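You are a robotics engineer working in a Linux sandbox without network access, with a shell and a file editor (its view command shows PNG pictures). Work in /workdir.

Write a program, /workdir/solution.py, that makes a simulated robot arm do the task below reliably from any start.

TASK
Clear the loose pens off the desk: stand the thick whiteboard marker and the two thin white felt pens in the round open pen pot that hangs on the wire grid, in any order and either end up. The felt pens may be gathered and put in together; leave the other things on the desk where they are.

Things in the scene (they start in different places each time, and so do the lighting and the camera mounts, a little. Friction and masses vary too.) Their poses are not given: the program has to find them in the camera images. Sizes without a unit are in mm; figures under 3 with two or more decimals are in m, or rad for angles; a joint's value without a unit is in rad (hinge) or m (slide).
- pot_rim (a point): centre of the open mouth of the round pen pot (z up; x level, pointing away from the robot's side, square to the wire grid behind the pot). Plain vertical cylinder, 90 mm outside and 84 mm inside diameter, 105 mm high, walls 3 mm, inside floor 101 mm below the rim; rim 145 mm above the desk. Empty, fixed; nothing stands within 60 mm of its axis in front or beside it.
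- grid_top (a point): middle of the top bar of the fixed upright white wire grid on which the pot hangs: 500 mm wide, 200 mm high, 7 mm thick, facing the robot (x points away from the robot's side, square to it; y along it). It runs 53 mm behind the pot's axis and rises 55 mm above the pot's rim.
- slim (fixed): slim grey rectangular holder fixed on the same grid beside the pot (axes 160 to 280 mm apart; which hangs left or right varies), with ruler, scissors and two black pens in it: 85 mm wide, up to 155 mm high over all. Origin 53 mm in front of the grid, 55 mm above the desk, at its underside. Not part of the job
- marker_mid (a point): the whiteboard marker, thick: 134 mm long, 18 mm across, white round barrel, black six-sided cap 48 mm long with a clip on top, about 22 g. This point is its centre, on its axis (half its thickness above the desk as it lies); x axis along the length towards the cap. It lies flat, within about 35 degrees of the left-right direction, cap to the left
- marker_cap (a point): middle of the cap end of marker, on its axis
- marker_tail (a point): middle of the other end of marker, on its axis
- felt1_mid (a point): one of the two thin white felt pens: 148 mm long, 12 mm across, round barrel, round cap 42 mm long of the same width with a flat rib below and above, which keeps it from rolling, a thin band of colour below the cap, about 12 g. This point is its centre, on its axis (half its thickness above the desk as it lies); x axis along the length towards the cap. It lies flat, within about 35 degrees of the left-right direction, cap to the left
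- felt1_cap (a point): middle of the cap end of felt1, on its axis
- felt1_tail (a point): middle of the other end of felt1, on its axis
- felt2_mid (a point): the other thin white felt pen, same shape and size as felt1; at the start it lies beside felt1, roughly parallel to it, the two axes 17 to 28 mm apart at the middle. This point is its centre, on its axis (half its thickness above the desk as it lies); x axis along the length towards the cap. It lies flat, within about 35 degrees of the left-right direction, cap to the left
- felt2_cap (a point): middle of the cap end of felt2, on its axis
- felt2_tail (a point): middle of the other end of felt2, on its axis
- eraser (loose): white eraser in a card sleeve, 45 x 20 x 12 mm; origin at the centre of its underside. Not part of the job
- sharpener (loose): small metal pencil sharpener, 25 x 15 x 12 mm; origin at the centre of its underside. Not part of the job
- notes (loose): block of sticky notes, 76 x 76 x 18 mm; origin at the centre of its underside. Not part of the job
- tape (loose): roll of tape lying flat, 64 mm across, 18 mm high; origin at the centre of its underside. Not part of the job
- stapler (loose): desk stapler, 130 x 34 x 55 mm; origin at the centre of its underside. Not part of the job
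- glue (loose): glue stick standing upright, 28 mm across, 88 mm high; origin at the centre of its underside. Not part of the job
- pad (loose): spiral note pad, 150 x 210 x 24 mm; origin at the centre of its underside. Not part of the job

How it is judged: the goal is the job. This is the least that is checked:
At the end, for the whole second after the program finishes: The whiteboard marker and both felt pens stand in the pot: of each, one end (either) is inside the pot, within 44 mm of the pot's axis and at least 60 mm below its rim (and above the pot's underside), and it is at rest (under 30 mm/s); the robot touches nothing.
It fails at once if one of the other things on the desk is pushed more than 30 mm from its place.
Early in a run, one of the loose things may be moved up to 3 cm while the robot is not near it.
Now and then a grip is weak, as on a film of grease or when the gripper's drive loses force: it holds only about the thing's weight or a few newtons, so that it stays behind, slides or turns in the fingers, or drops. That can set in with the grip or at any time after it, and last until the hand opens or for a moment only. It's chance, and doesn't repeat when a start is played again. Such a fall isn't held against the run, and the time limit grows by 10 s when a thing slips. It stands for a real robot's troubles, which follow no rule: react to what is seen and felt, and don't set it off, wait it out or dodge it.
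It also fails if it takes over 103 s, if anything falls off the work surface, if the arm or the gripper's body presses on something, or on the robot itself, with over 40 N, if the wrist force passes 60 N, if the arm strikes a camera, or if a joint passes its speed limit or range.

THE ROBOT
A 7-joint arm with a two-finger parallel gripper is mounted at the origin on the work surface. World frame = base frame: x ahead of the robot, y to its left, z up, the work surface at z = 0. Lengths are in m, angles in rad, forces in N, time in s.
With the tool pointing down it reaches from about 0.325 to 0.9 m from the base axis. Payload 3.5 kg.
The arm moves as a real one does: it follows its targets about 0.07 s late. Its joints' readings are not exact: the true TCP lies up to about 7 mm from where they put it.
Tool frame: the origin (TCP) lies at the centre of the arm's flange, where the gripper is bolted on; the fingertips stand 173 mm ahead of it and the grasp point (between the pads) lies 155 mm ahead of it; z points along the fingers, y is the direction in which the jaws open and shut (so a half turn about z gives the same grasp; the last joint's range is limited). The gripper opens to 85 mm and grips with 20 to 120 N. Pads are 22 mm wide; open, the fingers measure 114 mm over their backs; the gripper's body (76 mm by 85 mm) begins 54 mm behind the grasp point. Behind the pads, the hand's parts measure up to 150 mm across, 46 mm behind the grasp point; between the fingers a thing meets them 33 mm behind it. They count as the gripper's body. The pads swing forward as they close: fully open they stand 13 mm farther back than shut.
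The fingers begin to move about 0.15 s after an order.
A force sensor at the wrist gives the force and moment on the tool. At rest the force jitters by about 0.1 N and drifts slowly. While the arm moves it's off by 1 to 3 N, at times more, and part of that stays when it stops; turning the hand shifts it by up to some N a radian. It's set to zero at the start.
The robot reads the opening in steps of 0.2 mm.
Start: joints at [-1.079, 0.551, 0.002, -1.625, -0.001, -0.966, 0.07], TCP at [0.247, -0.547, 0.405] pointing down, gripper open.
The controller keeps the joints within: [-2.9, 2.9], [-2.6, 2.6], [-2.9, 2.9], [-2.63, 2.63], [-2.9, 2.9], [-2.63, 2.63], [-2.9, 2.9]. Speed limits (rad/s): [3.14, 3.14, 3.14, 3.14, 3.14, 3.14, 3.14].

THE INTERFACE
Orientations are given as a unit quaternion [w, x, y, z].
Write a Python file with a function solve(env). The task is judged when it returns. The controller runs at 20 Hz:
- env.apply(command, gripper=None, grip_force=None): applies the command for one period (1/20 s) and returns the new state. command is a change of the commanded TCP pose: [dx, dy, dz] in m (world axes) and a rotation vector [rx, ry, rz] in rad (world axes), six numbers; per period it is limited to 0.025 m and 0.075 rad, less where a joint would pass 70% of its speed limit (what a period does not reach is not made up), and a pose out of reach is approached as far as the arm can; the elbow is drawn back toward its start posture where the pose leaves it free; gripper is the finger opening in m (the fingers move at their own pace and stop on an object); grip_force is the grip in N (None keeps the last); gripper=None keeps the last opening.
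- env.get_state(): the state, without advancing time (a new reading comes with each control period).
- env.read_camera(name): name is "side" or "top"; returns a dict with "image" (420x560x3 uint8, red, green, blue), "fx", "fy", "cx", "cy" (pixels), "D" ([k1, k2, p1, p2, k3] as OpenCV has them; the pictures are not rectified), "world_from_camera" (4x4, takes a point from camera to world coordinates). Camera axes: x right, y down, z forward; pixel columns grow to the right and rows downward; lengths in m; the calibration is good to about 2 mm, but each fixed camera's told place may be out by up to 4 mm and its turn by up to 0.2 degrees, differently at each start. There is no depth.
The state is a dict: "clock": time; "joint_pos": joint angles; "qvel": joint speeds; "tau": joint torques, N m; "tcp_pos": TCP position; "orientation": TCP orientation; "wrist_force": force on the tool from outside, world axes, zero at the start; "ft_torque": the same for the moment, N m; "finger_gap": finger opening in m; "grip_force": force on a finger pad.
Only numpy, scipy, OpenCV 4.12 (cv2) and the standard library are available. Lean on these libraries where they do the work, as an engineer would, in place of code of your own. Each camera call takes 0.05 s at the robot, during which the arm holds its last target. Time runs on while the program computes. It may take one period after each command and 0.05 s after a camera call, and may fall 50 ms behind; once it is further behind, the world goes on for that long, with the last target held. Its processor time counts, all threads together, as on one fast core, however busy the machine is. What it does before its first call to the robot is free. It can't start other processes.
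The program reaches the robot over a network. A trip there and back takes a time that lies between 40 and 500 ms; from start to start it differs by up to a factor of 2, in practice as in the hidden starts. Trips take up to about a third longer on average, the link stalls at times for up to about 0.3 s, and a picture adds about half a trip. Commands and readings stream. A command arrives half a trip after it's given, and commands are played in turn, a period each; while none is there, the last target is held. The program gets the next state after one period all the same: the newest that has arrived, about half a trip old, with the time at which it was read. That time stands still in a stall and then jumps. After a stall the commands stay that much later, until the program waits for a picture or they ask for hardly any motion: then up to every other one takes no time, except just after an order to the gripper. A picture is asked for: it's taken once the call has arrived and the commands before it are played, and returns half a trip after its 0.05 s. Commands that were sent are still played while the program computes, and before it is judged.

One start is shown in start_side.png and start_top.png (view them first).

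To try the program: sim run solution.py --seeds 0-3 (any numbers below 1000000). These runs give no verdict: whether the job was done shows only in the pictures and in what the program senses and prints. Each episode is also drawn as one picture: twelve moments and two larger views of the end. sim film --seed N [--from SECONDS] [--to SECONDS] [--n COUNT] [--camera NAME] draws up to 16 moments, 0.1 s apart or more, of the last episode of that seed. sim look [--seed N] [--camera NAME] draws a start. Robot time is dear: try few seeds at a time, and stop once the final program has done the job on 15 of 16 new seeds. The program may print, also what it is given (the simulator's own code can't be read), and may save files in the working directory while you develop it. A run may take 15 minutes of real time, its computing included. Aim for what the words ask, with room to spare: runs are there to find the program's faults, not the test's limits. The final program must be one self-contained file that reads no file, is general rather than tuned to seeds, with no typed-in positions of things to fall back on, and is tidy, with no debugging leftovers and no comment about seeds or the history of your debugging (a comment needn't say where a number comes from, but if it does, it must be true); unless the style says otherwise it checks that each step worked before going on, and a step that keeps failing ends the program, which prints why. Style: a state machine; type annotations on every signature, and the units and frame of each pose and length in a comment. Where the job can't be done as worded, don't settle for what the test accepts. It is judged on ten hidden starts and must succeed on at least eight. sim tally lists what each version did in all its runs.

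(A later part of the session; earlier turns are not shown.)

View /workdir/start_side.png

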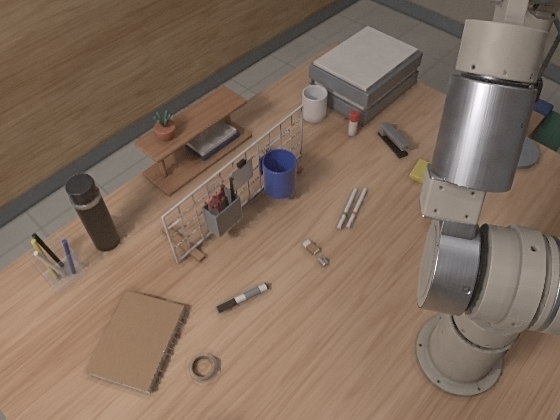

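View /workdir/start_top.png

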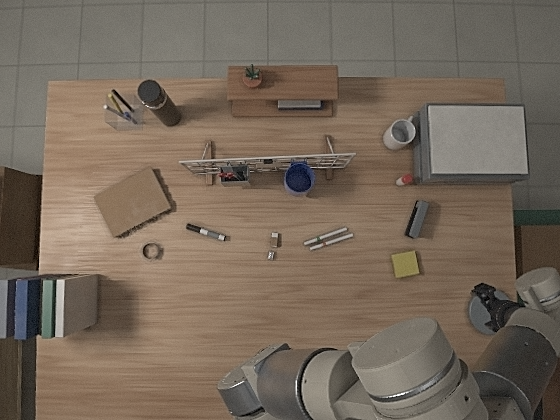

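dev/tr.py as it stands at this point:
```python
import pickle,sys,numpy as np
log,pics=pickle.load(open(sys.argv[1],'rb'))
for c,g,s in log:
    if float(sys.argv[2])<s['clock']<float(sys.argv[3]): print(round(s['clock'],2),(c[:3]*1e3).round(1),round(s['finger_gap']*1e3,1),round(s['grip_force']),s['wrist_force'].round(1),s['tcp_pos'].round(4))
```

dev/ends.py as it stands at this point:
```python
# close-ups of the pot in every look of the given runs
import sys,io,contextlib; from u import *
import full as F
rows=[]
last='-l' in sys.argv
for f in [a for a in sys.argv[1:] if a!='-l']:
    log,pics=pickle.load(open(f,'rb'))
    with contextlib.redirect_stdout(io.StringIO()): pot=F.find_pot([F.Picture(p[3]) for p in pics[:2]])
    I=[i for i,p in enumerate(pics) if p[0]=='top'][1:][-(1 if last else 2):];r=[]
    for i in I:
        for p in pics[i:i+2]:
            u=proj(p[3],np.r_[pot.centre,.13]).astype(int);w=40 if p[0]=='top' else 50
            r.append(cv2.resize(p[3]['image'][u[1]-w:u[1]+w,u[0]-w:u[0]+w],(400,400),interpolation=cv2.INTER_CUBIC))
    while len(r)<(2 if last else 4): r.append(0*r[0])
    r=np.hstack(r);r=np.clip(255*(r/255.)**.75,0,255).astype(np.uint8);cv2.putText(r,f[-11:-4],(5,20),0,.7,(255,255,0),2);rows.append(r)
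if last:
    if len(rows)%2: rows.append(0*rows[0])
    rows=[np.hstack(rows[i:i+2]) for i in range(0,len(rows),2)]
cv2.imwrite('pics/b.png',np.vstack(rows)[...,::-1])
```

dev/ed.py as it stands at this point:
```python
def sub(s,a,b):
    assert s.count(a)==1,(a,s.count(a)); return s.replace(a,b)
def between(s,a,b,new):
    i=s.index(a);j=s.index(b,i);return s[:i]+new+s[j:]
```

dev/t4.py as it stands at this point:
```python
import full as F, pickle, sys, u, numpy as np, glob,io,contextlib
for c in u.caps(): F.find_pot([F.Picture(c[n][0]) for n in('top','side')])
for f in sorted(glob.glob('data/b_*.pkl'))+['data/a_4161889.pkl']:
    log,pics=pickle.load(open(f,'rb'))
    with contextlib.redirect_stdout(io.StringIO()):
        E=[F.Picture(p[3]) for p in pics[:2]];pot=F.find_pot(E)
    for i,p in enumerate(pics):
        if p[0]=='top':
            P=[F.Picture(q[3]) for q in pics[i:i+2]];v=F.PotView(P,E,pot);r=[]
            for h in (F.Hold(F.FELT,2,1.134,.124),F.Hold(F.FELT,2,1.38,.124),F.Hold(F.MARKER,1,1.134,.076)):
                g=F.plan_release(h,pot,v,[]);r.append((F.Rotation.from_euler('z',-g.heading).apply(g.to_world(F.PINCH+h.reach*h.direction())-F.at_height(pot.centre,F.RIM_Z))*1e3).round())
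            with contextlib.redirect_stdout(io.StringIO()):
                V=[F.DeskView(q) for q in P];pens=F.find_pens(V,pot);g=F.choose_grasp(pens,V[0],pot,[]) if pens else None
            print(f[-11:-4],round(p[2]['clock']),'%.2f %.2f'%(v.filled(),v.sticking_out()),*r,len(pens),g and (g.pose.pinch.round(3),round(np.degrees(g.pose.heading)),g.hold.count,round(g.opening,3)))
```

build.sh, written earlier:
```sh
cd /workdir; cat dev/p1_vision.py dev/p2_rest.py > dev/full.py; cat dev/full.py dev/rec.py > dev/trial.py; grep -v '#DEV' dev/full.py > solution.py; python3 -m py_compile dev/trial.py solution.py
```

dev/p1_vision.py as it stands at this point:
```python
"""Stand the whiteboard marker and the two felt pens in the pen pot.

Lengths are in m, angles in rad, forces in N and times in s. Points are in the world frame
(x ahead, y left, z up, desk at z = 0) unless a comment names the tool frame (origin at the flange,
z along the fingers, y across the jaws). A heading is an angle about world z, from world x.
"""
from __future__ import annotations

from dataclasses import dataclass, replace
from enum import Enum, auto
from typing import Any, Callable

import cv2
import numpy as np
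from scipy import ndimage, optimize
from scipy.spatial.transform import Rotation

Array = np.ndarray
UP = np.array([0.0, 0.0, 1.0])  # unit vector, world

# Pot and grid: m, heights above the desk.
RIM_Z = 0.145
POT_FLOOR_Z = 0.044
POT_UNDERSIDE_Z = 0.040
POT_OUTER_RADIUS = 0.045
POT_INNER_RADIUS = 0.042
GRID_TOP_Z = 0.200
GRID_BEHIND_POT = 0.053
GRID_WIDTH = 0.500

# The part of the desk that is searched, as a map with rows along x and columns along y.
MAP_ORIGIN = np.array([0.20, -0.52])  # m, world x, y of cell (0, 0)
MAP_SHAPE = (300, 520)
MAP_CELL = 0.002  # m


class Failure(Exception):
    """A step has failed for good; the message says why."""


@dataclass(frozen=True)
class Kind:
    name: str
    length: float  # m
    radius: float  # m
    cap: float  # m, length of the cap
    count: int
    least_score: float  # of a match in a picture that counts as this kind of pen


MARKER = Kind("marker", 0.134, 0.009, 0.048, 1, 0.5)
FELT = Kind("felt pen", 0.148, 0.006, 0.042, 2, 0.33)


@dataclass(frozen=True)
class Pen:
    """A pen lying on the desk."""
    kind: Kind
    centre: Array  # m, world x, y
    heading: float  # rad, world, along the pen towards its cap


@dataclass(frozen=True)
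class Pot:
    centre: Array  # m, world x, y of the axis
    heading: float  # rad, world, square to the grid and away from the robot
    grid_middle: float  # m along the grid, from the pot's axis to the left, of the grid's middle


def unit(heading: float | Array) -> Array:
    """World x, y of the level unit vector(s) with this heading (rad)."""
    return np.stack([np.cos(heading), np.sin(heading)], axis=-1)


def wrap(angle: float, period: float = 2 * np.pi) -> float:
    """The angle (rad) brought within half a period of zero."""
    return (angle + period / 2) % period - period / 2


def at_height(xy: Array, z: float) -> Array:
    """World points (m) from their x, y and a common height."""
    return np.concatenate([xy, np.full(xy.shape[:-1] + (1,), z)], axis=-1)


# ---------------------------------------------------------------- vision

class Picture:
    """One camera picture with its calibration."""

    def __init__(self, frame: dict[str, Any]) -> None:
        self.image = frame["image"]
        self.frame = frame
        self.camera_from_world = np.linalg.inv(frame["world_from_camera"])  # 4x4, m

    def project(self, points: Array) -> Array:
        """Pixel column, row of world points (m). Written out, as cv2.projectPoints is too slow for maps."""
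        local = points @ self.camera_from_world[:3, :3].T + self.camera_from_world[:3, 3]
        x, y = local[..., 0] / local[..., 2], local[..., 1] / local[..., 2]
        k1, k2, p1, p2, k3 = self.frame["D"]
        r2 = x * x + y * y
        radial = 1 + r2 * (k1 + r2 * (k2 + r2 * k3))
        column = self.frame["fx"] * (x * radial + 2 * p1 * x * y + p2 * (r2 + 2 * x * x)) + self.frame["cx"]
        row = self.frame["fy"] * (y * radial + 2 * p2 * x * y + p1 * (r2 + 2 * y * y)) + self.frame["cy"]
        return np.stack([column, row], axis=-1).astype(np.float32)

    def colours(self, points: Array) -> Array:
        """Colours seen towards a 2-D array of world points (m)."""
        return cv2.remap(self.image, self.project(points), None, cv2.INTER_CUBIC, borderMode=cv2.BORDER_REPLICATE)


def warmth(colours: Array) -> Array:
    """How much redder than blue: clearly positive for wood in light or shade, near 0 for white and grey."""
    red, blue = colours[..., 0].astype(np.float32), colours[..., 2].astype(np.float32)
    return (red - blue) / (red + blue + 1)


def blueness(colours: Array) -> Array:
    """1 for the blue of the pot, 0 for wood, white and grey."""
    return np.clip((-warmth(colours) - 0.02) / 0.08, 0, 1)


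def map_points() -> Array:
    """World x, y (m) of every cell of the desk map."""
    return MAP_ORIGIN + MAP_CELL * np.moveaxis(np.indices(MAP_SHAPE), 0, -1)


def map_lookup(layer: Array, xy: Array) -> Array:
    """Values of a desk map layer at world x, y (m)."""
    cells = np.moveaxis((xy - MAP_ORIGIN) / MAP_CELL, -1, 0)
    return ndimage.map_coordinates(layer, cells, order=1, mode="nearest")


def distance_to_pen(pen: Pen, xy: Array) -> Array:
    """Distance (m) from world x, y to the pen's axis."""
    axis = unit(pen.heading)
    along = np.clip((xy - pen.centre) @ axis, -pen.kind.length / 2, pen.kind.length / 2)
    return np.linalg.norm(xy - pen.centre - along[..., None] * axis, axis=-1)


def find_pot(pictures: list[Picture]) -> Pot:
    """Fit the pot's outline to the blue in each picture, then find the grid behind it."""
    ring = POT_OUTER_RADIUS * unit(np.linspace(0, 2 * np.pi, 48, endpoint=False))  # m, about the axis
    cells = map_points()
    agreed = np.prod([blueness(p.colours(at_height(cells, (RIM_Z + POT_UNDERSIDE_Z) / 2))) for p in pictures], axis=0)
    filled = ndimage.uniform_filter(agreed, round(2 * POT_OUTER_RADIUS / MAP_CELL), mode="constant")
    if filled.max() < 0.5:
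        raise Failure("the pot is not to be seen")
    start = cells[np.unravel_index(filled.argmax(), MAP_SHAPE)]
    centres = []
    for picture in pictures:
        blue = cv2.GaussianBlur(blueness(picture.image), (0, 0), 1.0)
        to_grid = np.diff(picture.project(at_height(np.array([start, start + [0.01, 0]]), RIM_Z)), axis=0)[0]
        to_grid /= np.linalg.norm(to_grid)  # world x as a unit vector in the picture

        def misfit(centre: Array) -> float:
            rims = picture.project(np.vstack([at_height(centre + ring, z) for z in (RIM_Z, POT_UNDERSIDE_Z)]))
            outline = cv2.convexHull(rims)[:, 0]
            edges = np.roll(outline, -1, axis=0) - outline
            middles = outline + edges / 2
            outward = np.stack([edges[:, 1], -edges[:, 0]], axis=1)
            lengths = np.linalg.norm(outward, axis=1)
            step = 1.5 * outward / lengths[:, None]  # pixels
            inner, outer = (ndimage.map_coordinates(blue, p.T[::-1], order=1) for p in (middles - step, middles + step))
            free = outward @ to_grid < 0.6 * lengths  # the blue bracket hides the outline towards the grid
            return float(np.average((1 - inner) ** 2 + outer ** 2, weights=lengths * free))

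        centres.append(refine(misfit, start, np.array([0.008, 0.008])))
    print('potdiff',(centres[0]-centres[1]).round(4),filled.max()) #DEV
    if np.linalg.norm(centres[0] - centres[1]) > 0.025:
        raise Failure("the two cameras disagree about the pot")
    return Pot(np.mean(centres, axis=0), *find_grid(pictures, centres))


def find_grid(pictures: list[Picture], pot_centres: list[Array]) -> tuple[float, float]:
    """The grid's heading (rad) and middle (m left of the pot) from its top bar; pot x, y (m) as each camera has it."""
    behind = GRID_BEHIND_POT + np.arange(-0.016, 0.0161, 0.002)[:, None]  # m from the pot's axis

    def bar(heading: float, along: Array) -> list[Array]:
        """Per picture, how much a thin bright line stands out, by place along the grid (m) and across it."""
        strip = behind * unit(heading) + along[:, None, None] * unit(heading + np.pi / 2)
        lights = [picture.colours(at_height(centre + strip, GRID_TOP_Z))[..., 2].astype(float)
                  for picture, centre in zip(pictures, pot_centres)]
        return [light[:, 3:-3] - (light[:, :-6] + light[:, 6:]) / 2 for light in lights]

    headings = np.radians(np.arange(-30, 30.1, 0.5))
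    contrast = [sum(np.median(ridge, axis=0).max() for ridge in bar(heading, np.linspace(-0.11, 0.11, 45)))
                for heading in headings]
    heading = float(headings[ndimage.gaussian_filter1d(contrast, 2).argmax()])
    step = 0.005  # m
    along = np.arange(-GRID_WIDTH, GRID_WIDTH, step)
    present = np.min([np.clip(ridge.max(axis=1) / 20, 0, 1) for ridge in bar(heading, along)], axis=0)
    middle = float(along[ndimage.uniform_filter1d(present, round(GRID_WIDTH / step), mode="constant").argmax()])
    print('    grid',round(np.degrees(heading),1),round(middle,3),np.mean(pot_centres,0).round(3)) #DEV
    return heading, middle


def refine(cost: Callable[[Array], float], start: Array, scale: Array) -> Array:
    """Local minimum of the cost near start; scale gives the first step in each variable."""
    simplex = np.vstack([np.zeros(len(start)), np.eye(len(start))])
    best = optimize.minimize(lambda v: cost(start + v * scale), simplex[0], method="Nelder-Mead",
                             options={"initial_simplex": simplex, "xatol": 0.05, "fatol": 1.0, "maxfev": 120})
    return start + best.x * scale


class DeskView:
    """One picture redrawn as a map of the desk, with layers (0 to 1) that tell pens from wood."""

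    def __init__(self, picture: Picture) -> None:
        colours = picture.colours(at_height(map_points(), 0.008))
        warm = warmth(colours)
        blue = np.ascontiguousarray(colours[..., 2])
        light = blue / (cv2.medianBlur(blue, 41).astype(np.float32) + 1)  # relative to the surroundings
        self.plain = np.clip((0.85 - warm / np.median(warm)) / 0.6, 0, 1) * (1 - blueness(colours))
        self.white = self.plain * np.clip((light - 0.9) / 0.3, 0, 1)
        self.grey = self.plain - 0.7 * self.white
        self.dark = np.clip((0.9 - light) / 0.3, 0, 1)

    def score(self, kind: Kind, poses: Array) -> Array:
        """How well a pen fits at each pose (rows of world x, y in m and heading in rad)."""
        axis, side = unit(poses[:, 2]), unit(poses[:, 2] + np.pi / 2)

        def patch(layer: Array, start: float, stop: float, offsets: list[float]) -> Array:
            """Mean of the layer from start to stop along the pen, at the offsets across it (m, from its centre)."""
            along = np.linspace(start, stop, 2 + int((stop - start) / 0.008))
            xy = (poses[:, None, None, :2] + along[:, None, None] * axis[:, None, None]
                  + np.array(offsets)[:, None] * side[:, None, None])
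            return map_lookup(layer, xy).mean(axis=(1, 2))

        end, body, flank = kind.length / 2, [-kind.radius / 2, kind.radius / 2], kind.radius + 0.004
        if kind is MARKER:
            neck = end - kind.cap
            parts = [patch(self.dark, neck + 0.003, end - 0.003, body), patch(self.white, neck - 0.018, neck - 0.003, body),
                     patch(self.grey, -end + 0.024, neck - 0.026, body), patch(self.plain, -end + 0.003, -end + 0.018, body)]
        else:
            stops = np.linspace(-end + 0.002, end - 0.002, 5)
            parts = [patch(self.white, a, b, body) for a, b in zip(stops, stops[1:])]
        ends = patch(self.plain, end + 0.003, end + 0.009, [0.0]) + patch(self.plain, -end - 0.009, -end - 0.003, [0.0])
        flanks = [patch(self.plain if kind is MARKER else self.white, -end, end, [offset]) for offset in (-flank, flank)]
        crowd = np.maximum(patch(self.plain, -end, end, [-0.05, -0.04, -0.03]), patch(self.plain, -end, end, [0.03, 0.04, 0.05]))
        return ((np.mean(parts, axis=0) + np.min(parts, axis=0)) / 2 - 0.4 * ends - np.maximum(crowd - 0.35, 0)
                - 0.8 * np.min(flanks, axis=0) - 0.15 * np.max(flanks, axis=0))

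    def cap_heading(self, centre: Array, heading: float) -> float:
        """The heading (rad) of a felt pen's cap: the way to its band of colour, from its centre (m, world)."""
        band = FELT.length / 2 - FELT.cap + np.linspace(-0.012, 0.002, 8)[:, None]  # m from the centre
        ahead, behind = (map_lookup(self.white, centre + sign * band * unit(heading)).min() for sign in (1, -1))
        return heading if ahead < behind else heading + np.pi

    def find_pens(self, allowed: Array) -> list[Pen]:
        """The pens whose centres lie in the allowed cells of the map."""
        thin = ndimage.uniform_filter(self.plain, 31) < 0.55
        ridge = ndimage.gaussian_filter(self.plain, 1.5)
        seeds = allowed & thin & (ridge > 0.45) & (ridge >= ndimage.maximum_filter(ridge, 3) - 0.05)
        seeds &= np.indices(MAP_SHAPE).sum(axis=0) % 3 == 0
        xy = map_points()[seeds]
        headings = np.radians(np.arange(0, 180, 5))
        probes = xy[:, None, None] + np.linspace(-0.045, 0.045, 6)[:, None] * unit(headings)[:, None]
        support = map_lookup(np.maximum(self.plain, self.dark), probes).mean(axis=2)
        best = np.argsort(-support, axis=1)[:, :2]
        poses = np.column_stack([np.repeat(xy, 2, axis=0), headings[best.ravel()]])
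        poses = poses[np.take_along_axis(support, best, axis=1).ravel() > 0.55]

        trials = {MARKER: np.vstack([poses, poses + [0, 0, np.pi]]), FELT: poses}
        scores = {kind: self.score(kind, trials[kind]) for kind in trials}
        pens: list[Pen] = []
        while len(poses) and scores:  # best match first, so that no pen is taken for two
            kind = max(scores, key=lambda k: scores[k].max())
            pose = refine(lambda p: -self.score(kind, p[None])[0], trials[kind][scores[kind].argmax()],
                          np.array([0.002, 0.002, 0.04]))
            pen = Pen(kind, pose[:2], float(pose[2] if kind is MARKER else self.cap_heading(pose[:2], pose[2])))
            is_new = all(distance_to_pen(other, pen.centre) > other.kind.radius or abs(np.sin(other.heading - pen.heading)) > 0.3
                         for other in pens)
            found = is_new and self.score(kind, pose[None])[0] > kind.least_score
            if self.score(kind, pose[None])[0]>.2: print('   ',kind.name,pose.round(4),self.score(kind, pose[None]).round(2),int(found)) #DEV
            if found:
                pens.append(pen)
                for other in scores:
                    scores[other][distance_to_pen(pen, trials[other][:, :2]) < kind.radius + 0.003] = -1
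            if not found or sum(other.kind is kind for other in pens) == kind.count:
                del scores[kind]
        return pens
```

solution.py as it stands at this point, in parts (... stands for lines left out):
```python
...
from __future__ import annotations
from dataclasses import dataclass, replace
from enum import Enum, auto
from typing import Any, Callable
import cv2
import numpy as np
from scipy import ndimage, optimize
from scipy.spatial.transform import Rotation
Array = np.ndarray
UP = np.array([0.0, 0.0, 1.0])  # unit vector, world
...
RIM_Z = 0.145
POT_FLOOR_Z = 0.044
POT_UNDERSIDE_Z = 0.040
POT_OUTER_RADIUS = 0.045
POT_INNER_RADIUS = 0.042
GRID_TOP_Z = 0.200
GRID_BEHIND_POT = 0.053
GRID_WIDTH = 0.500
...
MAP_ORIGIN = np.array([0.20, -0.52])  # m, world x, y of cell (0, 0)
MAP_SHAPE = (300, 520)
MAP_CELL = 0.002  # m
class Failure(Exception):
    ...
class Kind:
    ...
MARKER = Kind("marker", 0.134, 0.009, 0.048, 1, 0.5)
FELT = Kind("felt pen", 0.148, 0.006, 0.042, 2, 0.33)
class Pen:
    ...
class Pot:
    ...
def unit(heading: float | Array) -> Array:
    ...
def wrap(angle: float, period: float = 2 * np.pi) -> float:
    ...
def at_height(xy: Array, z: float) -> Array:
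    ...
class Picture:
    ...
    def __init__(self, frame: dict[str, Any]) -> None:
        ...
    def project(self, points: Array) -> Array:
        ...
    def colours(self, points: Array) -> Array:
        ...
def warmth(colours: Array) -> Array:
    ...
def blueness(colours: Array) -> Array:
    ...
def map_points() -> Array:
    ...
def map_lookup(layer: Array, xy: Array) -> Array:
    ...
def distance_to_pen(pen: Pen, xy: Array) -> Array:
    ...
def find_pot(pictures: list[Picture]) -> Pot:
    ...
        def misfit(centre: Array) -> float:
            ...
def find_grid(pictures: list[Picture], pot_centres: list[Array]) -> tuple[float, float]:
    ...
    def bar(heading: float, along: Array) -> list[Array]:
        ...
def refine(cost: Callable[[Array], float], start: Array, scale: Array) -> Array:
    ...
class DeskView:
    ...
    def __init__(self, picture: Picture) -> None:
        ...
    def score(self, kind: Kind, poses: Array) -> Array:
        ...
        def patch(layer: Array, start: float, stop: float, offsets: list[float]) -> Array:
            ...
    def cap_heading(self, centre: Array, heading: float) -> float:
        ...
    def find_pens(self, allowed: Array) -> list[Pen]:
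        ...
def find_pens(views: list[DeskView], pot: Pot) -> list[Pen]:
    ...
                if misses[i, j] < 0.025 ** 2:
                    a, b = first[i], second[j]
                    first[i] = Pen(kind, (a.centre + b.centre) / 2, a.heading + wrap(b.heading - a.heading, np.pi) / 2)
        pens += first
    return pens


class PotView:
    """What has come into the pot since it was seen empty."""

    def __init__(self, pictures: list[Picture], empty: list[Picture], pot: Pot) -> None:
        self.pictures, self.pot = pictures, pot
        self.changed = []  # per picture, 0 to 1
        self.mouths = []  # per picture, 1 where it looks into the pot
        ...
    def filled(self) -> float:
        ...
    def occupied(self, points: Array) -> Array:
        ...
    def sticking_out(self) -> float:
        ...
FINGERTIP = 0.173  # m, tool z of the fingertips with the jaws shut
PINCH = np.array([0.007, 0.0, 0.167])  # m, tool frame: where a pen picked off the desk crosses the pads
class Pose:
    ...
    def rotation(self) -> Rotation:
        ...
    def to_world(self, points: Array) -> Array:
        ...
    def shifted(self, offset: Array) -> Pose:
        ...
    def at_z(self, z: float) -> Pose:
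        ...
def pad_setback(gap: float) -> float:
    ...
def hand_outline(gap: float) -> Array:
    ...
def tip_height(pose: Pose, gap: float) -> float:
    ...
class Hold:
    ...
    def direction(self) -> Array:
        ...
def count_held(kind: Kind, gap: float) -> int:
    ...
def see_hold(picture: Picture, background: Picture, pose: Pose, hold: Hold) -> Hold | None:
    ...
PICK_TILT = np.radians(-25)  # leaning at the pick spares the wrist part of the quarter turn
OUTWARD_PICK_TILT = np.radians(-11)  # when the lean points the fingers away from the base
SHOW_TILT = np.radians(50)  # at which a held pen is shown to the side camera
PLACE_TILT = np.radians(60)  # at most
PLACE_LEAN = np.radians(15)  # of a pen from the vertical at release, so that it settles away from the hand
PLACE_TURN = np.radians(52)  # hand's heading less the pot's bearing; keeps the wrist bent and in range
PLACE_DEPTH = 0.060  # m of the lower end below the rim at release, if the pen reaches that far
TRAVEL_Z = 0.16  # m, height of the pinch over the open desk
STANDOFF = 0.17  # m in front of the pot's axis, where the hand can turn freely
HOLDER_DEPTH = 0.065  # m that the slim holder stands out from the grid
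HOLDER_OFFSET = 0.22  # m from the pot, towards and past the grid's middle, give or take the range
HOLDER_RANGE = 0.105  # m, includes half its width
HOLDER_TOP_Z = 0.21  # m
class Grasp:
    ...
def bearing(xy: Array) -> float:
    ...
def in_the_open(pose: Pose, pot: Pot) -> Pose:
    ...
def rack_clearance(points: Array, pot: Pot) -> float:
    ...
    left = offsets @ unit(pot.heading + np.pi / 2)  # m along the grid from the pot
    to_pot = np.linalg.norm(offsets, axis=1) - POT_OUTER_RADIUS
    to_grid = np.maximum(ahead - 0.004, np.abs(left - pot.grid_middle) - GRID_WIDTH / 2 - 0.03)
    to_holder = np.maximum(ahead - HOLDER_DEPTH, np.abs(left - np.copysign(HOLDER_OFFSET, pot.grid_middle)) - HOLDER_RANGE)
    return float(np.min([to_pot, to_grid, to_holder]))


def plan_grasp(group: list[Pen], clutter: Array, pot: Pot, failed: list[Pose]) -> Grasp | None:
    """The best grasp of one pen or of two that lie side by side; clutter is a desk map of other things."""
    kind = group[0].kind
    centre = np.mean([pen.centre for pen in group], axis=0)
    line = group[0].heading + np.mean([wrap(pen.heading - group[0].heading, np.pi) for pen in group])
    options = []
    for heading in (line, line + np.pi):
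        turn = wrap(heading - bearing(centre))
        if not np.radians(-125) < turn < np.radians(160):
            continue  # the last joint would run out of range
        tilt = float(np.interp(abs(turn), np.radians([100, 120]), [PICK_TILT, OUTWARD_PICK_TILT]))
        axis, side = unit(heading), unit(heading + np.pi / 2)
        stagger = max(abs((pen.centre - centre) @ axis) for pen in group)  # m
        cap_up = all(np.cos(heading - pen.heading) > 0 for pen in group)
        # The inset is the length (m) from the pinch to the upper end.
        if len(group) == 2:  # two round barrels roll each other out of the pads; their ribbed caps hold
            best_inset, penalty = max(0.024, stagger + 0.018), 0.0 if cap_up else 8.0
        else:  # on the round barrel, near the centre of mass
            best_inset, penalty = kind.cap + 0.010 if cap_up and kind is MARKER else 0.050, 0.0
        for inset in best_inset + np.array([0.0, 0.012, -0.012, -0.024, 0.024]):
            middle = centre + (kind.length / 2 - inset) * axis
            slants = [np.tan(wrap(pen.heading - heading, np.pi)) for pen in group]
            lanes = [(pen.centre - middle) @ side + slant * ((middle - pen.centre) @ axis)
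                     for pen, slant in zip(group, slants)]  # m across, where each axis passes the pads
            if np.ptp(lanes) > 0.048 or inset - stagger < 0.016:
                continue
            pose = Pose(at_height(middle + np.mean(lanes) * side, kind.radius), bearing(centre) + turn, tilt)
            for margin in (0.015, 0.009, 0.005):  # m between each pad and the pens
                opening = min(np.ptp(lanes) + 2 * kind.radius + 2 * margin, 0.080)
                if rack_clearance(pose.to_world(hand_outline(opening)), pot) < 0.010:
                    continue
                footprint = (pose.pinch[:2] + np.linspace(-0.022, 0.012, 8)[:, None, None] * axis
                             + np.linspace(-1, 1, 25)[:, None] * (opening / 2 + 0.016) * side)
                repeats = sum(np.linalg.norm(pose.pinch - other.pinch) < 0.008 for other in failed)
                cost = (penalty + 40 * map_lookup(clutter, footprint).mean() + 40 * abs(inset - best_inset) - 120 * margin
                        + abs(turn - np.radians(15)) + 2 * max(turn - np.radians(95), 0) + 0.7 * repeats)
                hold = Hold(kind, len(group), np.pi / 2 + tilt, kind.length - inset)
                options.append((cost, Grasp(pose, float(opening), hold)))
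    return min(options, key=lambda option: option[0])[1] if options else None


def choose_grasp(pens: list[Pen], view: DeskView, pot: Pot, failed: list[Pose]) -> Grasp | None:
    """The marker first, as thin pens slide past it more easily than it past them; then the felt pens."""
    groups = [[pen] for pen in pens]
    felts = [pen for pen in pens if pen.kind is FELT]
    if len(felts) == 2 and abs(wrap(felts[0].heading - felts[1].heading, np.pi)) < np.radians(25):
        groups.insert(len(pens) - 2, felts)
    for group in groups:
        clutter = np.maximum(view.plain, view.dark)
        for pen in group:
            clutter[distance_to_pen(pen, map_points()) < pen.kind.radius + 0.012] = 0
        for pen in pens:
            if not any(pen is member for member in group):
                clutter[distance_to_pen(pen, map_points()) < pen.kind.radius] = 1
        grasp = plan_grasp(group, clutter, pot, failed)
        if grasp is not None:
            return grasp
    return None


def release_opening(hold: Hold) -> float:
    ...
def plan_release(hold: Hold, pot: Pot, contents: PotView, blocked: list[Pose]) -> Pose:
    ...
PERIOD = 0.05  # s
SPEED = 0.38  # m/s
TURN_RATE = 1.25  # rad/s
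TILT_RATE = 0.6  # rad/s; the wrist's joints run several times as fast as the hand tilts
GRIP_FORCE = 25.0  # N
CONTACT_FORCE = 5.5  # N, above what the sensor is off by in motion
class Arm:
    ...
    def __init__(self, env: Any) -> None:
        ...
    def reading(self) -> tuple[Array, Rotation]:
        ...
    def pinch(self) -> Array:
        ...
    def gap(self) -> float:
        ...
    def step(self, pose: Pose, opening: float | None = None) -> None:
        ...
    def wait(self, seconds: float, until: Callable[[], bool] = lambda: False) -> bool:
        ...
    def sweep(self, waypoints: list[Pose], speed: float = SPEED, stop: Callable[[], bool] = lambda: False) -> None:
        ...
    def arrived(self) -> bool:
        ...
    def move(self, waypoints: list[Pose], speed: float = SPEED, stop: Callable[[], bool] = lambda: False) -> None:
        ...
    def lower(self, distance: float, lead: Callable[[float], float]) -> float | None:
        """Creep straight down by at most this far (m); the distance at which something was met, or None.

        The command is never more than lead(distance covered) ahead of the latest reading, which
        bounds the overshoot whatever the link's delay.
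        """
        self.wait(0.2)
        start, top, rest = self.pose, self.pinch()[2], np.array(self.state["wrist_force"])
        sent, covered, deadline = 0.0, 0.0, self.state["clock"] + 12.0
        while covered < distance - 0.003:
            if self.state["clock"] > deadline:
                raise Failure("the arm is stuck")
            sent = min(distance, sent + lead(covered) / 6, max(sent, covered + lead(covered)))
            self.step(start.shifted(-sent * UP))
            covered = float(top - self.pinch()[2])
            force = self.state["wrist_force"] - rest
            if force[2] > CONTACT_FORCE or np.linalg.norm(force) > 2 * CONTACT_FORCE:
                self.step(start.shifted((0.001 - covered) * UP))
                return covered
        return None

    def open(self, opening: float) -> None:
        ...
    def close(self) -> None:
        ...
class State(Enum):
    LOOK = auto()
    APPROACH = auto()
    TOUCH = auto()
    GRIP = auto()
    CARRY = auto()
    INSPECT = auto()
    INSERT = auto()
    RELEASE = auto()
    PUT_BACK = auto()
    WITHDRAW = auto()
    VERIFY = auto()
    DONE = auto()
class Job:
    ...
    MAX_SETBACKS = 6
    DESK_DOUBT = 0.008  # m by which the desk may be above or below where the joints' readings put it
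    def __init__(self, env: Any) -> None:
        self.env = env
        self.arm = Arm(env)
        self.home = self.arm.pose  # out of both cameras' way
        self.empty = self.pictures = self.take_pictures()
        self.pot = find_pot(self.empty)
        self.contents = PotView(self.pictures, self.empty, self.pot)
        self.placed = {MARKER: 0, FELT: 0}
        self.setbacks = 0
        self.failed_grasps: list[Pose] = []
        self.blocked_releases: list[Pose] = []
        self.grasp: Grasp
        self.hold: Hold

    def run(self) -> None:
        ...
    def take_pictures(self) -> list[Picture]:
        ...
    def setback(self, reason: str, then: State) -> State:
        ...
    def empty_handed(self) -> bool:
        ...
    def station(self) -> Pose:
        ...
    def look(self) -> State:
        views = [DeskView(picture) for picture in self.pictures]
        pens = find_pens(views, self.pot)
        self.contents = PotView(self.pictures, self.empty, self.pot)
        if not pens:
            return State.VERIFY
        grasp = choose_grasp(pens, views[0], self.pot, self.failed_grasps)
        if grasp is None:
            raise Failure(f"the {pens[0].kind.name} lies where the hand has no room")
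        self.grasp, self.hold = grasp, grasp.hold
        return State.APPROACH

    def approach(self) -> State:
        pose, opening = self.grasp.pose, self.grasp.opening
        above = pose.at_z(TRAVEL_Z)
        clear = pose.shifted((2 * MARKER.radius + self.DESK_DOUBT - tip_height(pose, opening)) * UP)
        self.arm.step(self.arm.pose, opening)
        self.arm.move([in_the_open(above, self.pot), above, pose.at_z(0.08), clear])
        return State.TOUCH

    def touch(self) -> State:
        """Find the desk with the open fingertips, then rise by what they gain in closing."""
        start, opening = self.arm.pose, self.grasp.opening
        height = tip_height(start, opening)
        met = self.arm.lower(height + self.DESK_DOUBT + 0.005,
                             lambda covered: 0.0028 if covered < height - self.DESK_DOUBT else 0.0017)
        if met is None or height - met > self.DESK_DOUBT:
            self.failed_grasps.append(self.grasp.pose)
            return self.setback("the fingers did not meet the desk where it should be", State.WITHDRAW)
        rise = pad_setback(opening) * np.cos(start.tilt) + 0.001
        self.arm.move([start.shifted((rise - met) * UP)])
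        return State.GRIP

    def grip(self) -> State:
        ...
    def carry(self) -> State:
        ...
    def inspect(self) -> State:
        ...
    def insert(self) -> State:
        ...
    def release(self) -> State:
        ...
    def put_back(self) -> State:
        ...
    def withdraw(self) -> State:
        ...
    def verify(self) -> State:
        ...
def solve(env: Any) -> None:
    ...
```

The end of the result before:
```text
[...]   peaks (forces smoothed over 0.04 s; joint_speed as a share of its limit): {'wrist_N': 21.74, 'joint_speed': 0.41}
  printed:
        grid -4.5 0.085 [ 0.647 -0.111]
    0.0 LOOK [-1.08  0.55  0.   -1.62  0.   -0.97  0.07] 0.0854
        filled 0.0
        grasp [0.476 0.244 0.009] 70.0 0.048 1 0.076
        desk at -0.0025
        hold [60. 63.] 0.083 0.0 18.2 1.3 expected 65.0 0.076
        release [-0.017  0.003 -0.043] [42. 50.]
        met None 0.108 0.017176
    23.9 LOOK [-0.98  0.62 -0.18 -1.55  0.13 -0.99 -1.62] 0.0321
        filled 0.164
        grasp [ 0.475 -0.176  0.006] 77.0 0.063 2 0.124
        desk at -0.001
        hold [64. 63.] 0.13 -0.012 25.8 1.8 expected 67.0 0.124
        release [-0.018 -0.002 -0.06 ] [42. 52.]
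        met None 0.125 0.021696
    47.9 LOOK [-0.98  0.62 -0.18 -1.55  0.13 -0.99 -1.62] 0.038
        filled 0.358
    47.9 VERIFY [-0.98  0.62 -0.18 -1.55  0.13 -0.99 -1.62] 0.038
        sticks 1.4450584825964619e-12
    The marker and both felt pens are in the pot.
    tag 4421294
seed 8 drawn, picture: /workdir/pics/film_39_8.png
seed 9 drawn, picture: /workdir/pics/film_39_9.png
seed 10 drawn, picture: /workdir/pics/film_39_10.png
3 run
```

```bash
cd /workdir; for t in 4071587 4154276 4434786 4374714 4145740 4421294; do cp data/run_$t.pkl data/c_$t.pkl; done; python3 dev/tr.py data/c_4145740.pkl 25.5 40 | awk 'NR%6==0' | head -30; grep -B2 -A8 '46.2 LOOK' out2.txt; python3 dev/ends.py -l data/c_{4071587,4154276,4434786,4374714,4421294}.pkl; python3 - <<'E'
import sys; sys.path.insert(0,'dev')
import full as F, pickle, numpy as np, cv2
log,pics=pickle.load(open('data/c_4434786.pkl','rb'))
r=[]
for pp in (pics[:2],pics[-2:]):
  r.append(np.hstack([np.vstack([p.colours(F.at_height(F.map_points(),.008))[::-1,::-1],np.dstack([F.DeskView(p).plain*255]*3).astype(np.uint8)[::-1,::-1]]) for p in [F.Picture(q[3]) for q in pp]]))
cv2.imwrite('pics/b2.png',np.vstack(r)[...,::-1])
E
```

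View /workdir/pics/b.png

View /workdir/pics/b2.png

```text
25.76 [ 0.   0.  -2.3] 71.0 0 [-2.8  0.4 -1.2] [ 0.4801 -0.1019  0.2345]
26.05 [0. 0. 0.] 71.0 0 [-1.7  1.  -1.2] [ 0.4782 -0.1034  0.1812]
26.34 [0. 0. 0.] 71.0 0 [-1.6  1.  -0.2] [ 0.4788 -0.1042  0.185 ]
26.64 [ 0.   0.  -0.3] 71.0 0 [-1.8  1.1 -0.5] [ 0.4779 -0.1045  0.1828]
26.95 [0. 0. 0.] 71.0 0 [-1.6  1.  -0.4] [ 0.478  -0.1046  0.1826]
27.26 [ 0.   0.  -0.1] 71.0 0 [-1.9  1.  -0.2] [ 0.4777 -0.1046  0.1813]
27.55 [0. 0. 0.] 71.0 0 [-1.8  0.8 -0.4] [ 0.4777 -0.1046  0.1808]
27.86 [0. 0. 0.] 71.0 0 [-1.7  0.9 -0.4] [ 0.4778 -0.1046  0.1803]
28.11 [ 0.   0.  -0.1] 71.0 0 [-2.   0.9 -0.6] [ 0.4777 -0.1046  0.1789]
28.46 [0. 0. 0.] 71.0 0 [-1.7  0.9 -0.1] [ 0.4778 -0.1046  0.1788]
28.74 [0. 0. 0.] 71.0 0 [-1.7  1.  -0.4] [ 0.4778 -0.1046  0.1779]
29.05 [ 0.   0.  -0.5] 71.0 0 [-1.7  1.  -0.6] [ 0.4777 -0.1046  0.1768]
29.36 [0. 0. 0.] 71.0 0 [-1.7  1.  -0.4] [ 0.4779 -0.1046  0.1769]
29.63 [0. 0. 0.] 71.0 0 [-1.6  0.8 -0.2] [ 0.4777 -0.1046  0.1757]
29.95 [ 0.   0.  -0.3] 71.0 0 [-1.7  1.1 -0.5] [ 0.4778 -0.1046  0.1747]
30.26 [0. 0. 0.] 71.0 0 [-1.6  1.1 -0.3] [ 0.4779 -0.1046  0.1746]
30.54 [ 0.   0.  -0.2] 71.0 0 [-1.6  0.8 -0.5] [ 0.4777 -0.1046  0.1732]
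30.83 [0. 0. 0.] 71.0 0 [-1.6  0.9 -0.2] [ 0.4778 -0.1046  0.1731]
31.13 [0. 0. 0.] 71.0 0 [-1.7  0.9 -0.3] [ 0.4778 -0.1046  0.1722]
31.45 [ 0.   0.  -0.5] 71.0 0 [-2.   1.  -0.3] [ 0.4777 -0.1046  0.1708]
31.74 [0. 0. 0.] 71.0 0 [-2.   0.9 -0.3] [ 0.4779 -0.1046  0.1711]
32.02 [ 0.   0.  -0.2] 71.0 0 [-1.7  1.1 -0.5] [ 0.4777 -0.1046  0.1697]
32.36 [0. 0. 0.] 71.0 0 [-1.6  1.  -0.7] [ 0.4779 -0.1046  0.1693]
32.65 [0. 0. 0.] 71.0 0 [-1.7  0.9 -0.4] [ 0.4778 -0.1046  0.1686]
32.96 [ 0.   0.  -0.5] 71.0 0 [-1.7  0.8 -0.4] [ 0.4777 -0.1046  0.1673]
33.23 [0. 0. 0.] 71.0 0 [-1.6  0.8 -0.4] [ 0.4778 -0.1046  0.1675]
33.55 [0. 0. 0.] 71.0 0 [-1.6  1.  -0.5] [ 0.4778 -0.1046  0.1663]
33.86 [ 0.   0.  -0.5] 71.0 0 [-1.7  0.8 -0.4] [ 0.4777 -0.1046  0.1651]
34.16 [0. 0. 0.] 71.0 0 [-1.9  0.7 -0.5] [ 0.4778 -0.1046  0.1652]
34.46 [ 0.  0. -0.] 71.0 0 [-1.7  0.8 -0.4] [ 0.4778 -0.1046  0.164 ]
    41.6 RELEASE [-0.47  0.72  0.29 -1.85  1.33 -0.85 -2.42] 0.0226
    43.3 WITHDRAW [-0.52  0.66  0.28 -1.86  1.27 -0.9  -2.36] 0.038
    46.2 LOOK [-0.92  0.65 -0.28 -1.52  0.2  -1.01 -1.68] 0.038
        felt pen [ 0.5244 -0.4644  3.0128] [0.38] 1
        felt pen [ 0.5201 -0.4801  3.0007] [0.29] 0
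        filled 0.337
        grasp [ 0.572 -0.471  0.006] -7.0 0.042 1 0.122
    46.2 APPROACH [-0.92  0.65 -0.28 -1.52  0.2  -1.01 -1.68] 0.038
    tag 4434786
seed 4 drawn, picture: /workdir/pics/film_36_4.png
seed 5 drawn, picture: /workdir/pics/film_36_5.png
```

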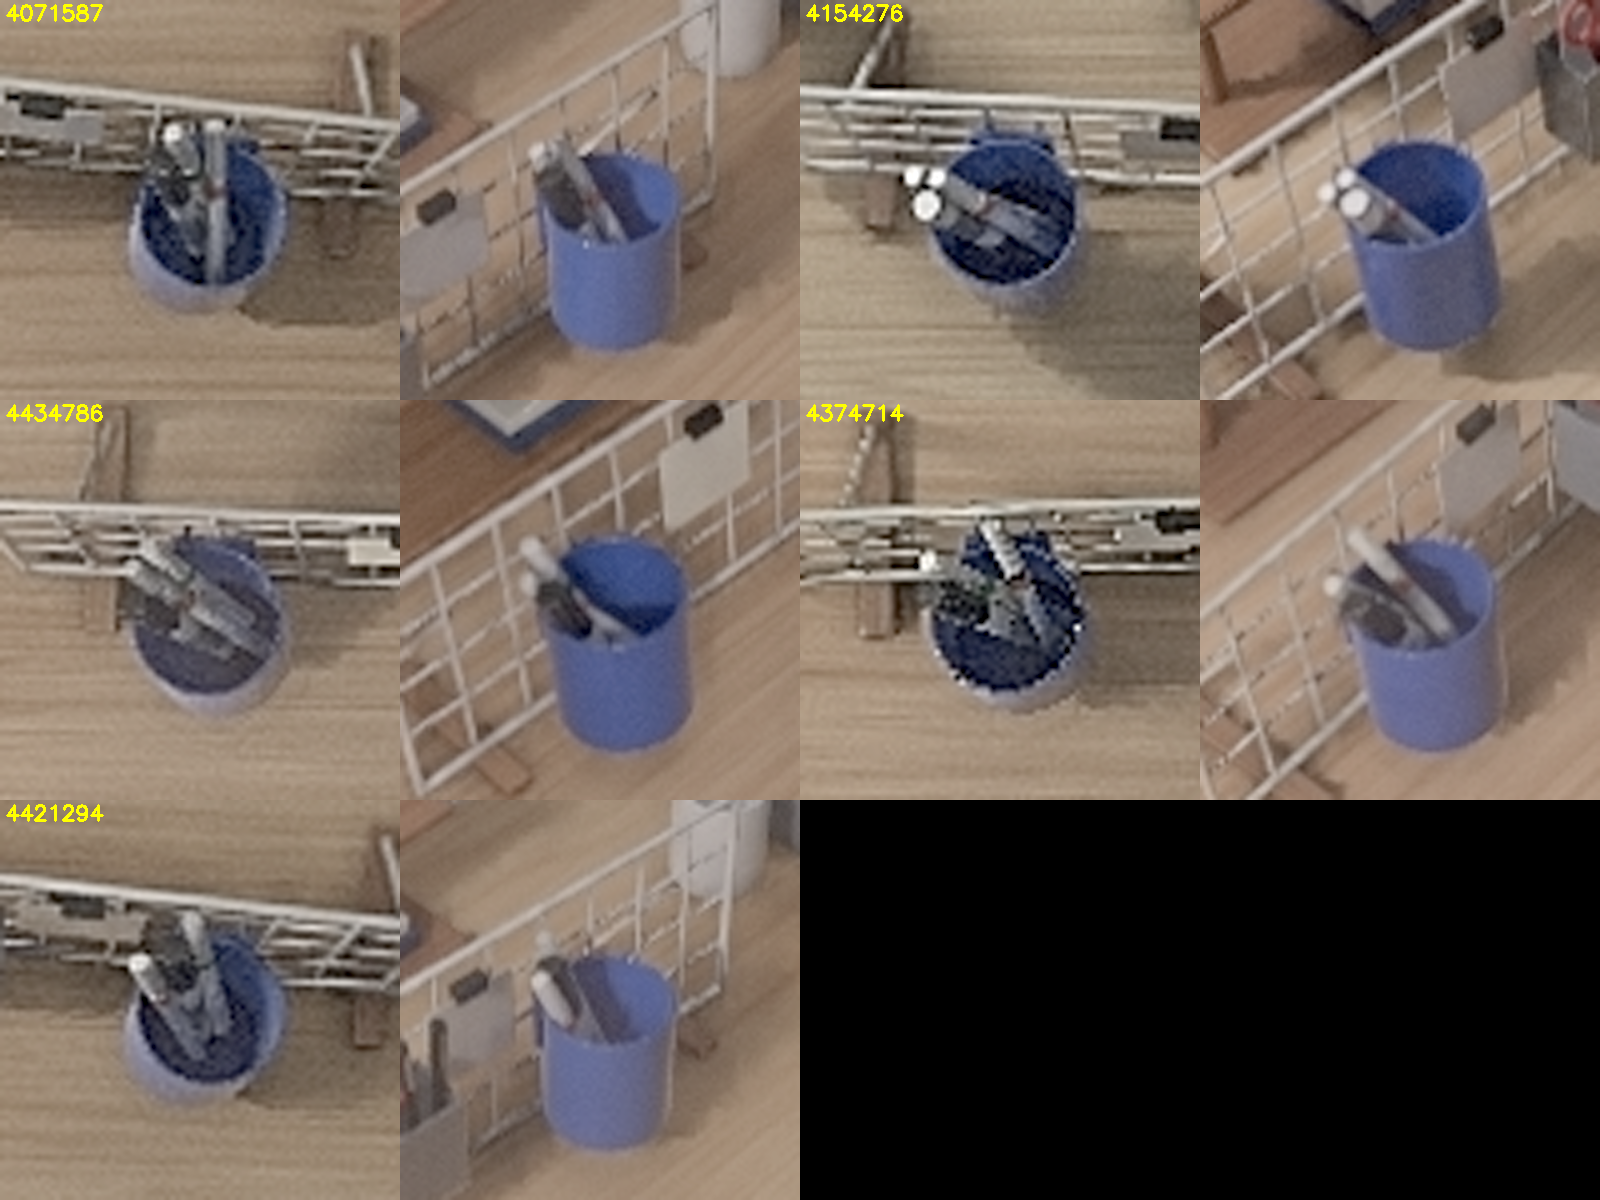

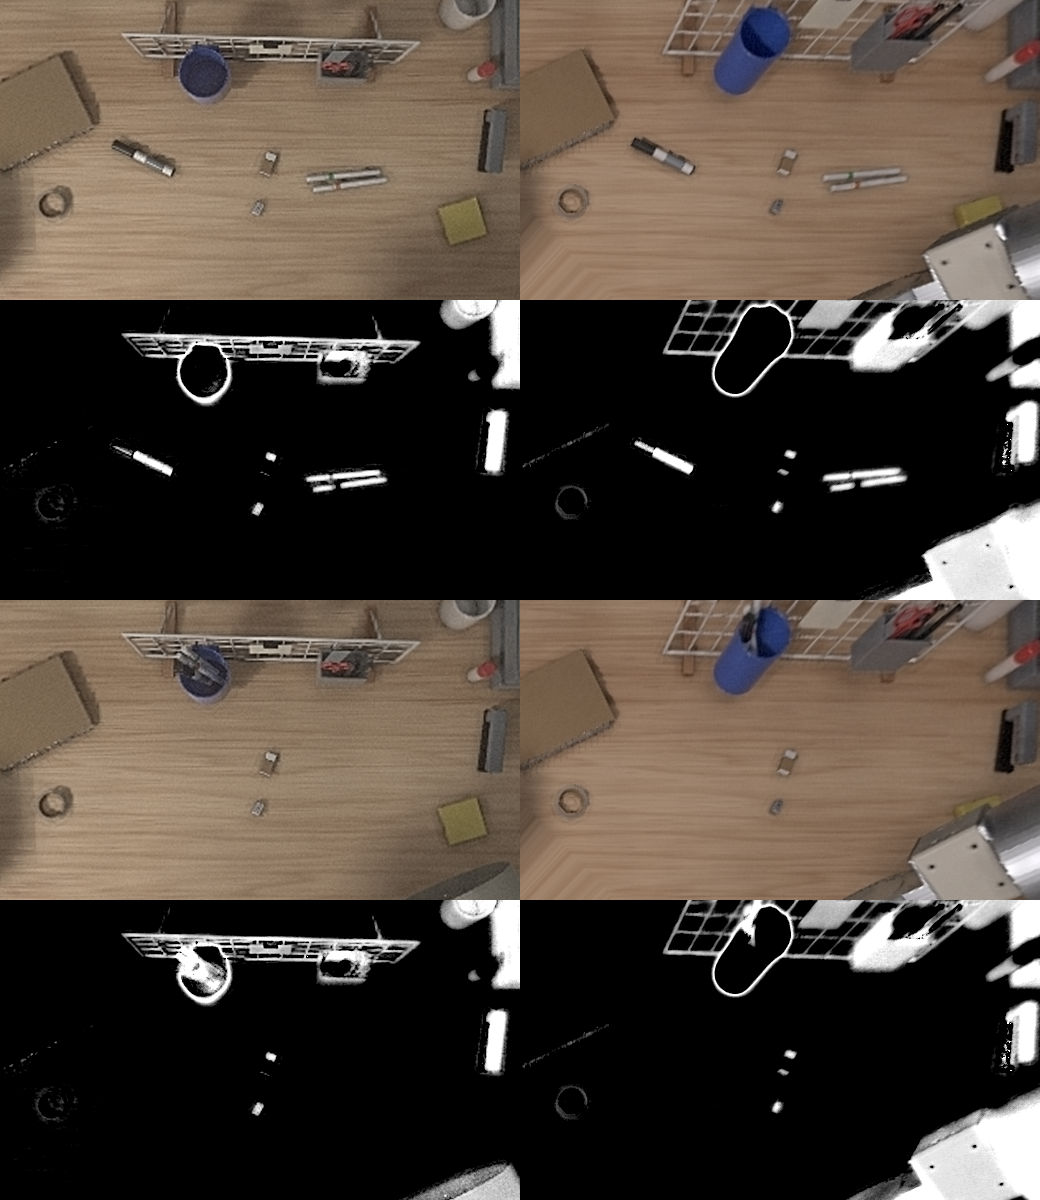

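```bash
cd /workdir; python3 - <<'E'
import sys; sys.path.insert(0,'dev')
from ed import *
s=open('dev/p1_vision.py').read()
s=sub(s,"along the pen towards its cap\n","along the pen towards its cap\n    score: float  # how well it matches the picture, at most 1\n")
s=between(s,"            pen = Pen(kind, pose[:2]","            is_new",'''            heading = pose[2] if kind is MARKER else self.cap_heading(pose[:2], pose[2])
            pen = Pen(kind, pose[:2], float(heading), float(self.score(kind, pose[None])[0]))
''')
s=sub(s,"found = is_new and self.score(kind, pose[None])[0] > kind.least_score","found = is_new and pen.score > kind.least_score")
s=sub(s,'''    def find_pens(self, allowed''','''    def scenery(self, pens: list[Pen]) -> Array:
        """The cells that show neither wood nor one of these pens."""
        return (self.plain > 0.5) & ~near_pens(pens, 0.015)

    def find_pens(self, allowed''')
s=sub(s,'''def find_pot(''','''def near_pens(pens: list[Pen], margin: float) -> Array:
    """The cells of the desk map within the margin (m) of any of the pens."""
    near = np.zeros(MAP_SHAPE, bool)
    for pen in pens:
        near |= distance_to_pen(pen, map_points()) < pen.kind.radius + margin
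    return near


def find_pot(''')
open('dev/p1_vision.py','w').write(s)

s=open('dev/p2_rest.py').read()
s=between(s,"def find_pens(","class PotView",'''def find_pens(views: list[DeskView], sceneries: list[Array], pot: Pot) -> list[Pen]:
    """The pens on the desk in front of the grid that both cameras see, or that one sees beyond doubt."""
    in_front = (map_points() - pot.centre) @ unit(pot.heading) < GRID_BEHIND_POT - 0.02
    sightings = [view.find_pens(in_front & ~ndimage.binary_dilation(scenery, iterations=2))
                 for view, scenery in zip(views, sceneries)]
    pens = []
    for kind in (MARKER, FELT):
        first, second = ([pen for pen in seen if pen.kind is kind] for seen in sightings)
        misses = np.array([np.sum((a.centre - b.centre) ** 2) for a in first for b in second])  # m^2
        misses = np.minimum(misses, 0.025 ** 2).reshape(len(first), len(second))
        found = []
        for i, j in zip(*optimize.linear_sum_assignment(misses)):
            if misses[i, j] < 0.025 ** 2:
                a, b = first[i], second[j]
                found.append(Pen(kind, (a.centre + b.centre) / 2, a.heading + wrap(b.heading - a.heading, np.pi) / 2,
                                 a.score + b.score))
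                first[i] = second[j] = None
        found += [pen for pen in first + second if pen is not None and pen.score > kind.least_score + 0.15]
        pens += sorted(found, key=lambda pen: -pen.score)[:kind.count]
    return pens


''')
s=sub(s,"def plan_grasp(group: list[Pen], clutter: Array, pot: Pot, failed: list[Pose]) -> Grasp | None:\n    \"\"\"The best grasp of one pen or of two that lie side by side; clutter is a desk map of other things.\"\"\"",
'''def plan_grasp(group: list[Pen], clutter: Array, bulky: Array, pot: Pot, failed: list[Pose]) -> Grasp | None:
    """The best grasp of one pen or of two that lie side by side.

    Clutter and bulky are desk maps: what the fingertips should avoid, and what the whole hand must.
    """''')
s=sub(s,'''                if rack_clearance(pose.to_world(hand_outline(opening)), pot) < 0.010:
''','''                hand = pose.to_world(hand_outline(opening))
                if rack_clearance(hand, pot) < 0.010 or map_lookup(bulky, hand[hand[:, 2] < 0.13, :2]).max() > 0.5:
''')
s=sub(s,"def choose_grasp(pens: list[Pen], view: DeskView, pot","def choose_grasp(pens: list[Pen], view: DeskView, scenery: Array, pot")
s=between(s,"    for group in groups:\n","        if grasp is not None",'''    bulky = ndimage.binary_dilation(ndimage.binary_opening(scenery, np.ones((11, 11))), iterations=5).astype(float)
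    for group in groups:
        others = [pen for pen in pens if not any(pen is member for member in group)]
        clutter = np.maximum(np.maximum(view.plain, view.dark) * ~near_pens(group, 0.012), near_pens(others, 0.0))
        grasp = plan_grasp(group, clutter, bulky, pot, failed)
''')
s=sub(s,"        self.contents = PotView(self.pictures, self.empty, self.pot)\n        self.placed","        self.contents = PotView(self.pictures, self.empty, self.pot)\n        self.sceneries: list[Array] = []  # per camera: desk map of the other things, from the first look\n        self.placed")
s=sub(s,"        pens = find_pens(views, self.pot)\n","""        pens = find_pens(views, self.sceneries or [np.zeros(MAP_SHAPE, bool) for _ in views], self.pot)
        if not self.sceneries:
            if len(pens) < MARKER.count + FELT.count:
                self.arm.wait(0.5)
                self.pictures = self.take_pictures()
                return self.setback("not all three pens are to be seen on the desk", State.LOOK)
            self.sceneries = [view.scenery(pens) for view in views]
""")
s=sub(s,"choose_grasp(pens, views[0], self.pot","choose_grasp(pens, views[0], self.sceneries[0], self.pot")
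s=sub(s,"""        self.arm.move([in_the_open(above, self.pot), above, pose.at_z(0.08), clear])
""","""        self.arm.sweep([in_the_open(above, self.pot), above, pose.at_z(0.065)])
        self.arm.move([clear], speed=0.1)
""")
s=sub(s,'start, top, rest = self.pose, self.pinch()[2], np.array','start, rest = self.pose, np.array')
s=sub(s,"max(sent, covered + lead(covered)))","max(sent + 0.00005, covered + lead(covered)))")
s=sub(s,"float(top - self.pinch()[2])","float(start.pinch[2] - self.pinch()[2])")
s=sub(s,"0.0028 if covered < height - self.DESK_DOUBT else 0.0017","0.0033 if covered < height - self.DESK_DOUBT else 0.0023")
s=sub(s,"np.cos(start.tilt) + 0.001\n","np.cos(start.tilt) + 0.0007\n")
open('dev/p2_rest.py','w').write(s)
E
sh dev/build.sh; cat > dev/t4.py <<'E'
import full as F, pickle, sys, u, numpy as np, glob,io,contextlib,time
for f in sorted(glob.glob('data/[a-z]_*.pkl')):
    log,pics=pickle.load(open(f,'rb'));r=[];sc=None
    with contextlib.redirect_stdout(io.StringIO()):
      E=[F.Picture(p[3]) for p in pics[:2]];pot=F.find_pot(E)
      for i,p in enumerate(pics):
        if p[0]=='top':
            t=time.process_time();P=[F.Picture(q[3]) for q in pics[i:i+2]]
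            V=[F.DeskView(q) for q in P];pens=F.find_pens(V,sc or [np.zeros(F.MAP_SHAPE,bool)]*2,pot);sc=sc or [v.scenery(pens) for v in V]
            g=F.choose_grasp(pens,V[0],sc[0],pot,[]) if pens else None
            r.append(''.join(p.kind.name[0] for p in pens)+':'+(f'{np.degrees(g.pose.heading):.0f}/{g.hold.count}/{g.hold.reach*1e3:.0f}/{g.opening*1e3:.0f}' if g else '-'))
    print(f[5:-4],*r,round(time.process_time()-t,2))
E
python3 dev/t4.py
```

```text
a_4065128 mff:69/1/76/48 mff:69/1/76/48 ff:103/2/124/69 ff:103/2/100/55 ff:109/2/124/55 ff:119/2/124/56 ff:129/2/124/57 0.26
a_4161889 mff:116/1/76/48 ff:81/2/124/66 ff:85/2/124/62 :- 0.18
a_4294513 mff:79/1/76/48 ff:69/2/123/65 ff:65/2/124/73 ff:68/2/124/80 ff:70/2/123/80 ff:65/1/110/42 ff:74/2/111/80 ff:73/2/123/80 0.4
b_4038119 mff:120/1/76/48 ff:74/2/124/61 :- 0.28
b_4065128 mff:69/1/76/48 mff:69/1/76/48 ff:103/2/124/69 :- 0.26
b_4071587 mff:115/1/76/48 ff:98/2/123/65 :- 0.28
b_4154276 mff:-97/1/84/48 ff:93/2/124/69 ff:58/1/74/30 0.43
b_4434786 mff:65/1/76/48 ff:97/2/124/63 :- 0.24
c_4071587 mff:115/1/76/48 ff:98/2/123/65 :- 0.25
c_4145740 mff:78/1/76/48 ff:81/2/124/71 0.34
c_4154276 mff:-97/1/84/48 ff:93/2/124/68 :- 0.24
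c_4374714 mff:77/1/76/48 ff:107/2/124/59 :- 0.17
c_4421294 mff:70/1/76/48 ff:77/2/124/63 :- 0.19
c_4434786 mff:65/1/76/48 ff:97/2/124/63 :- 0.21
```

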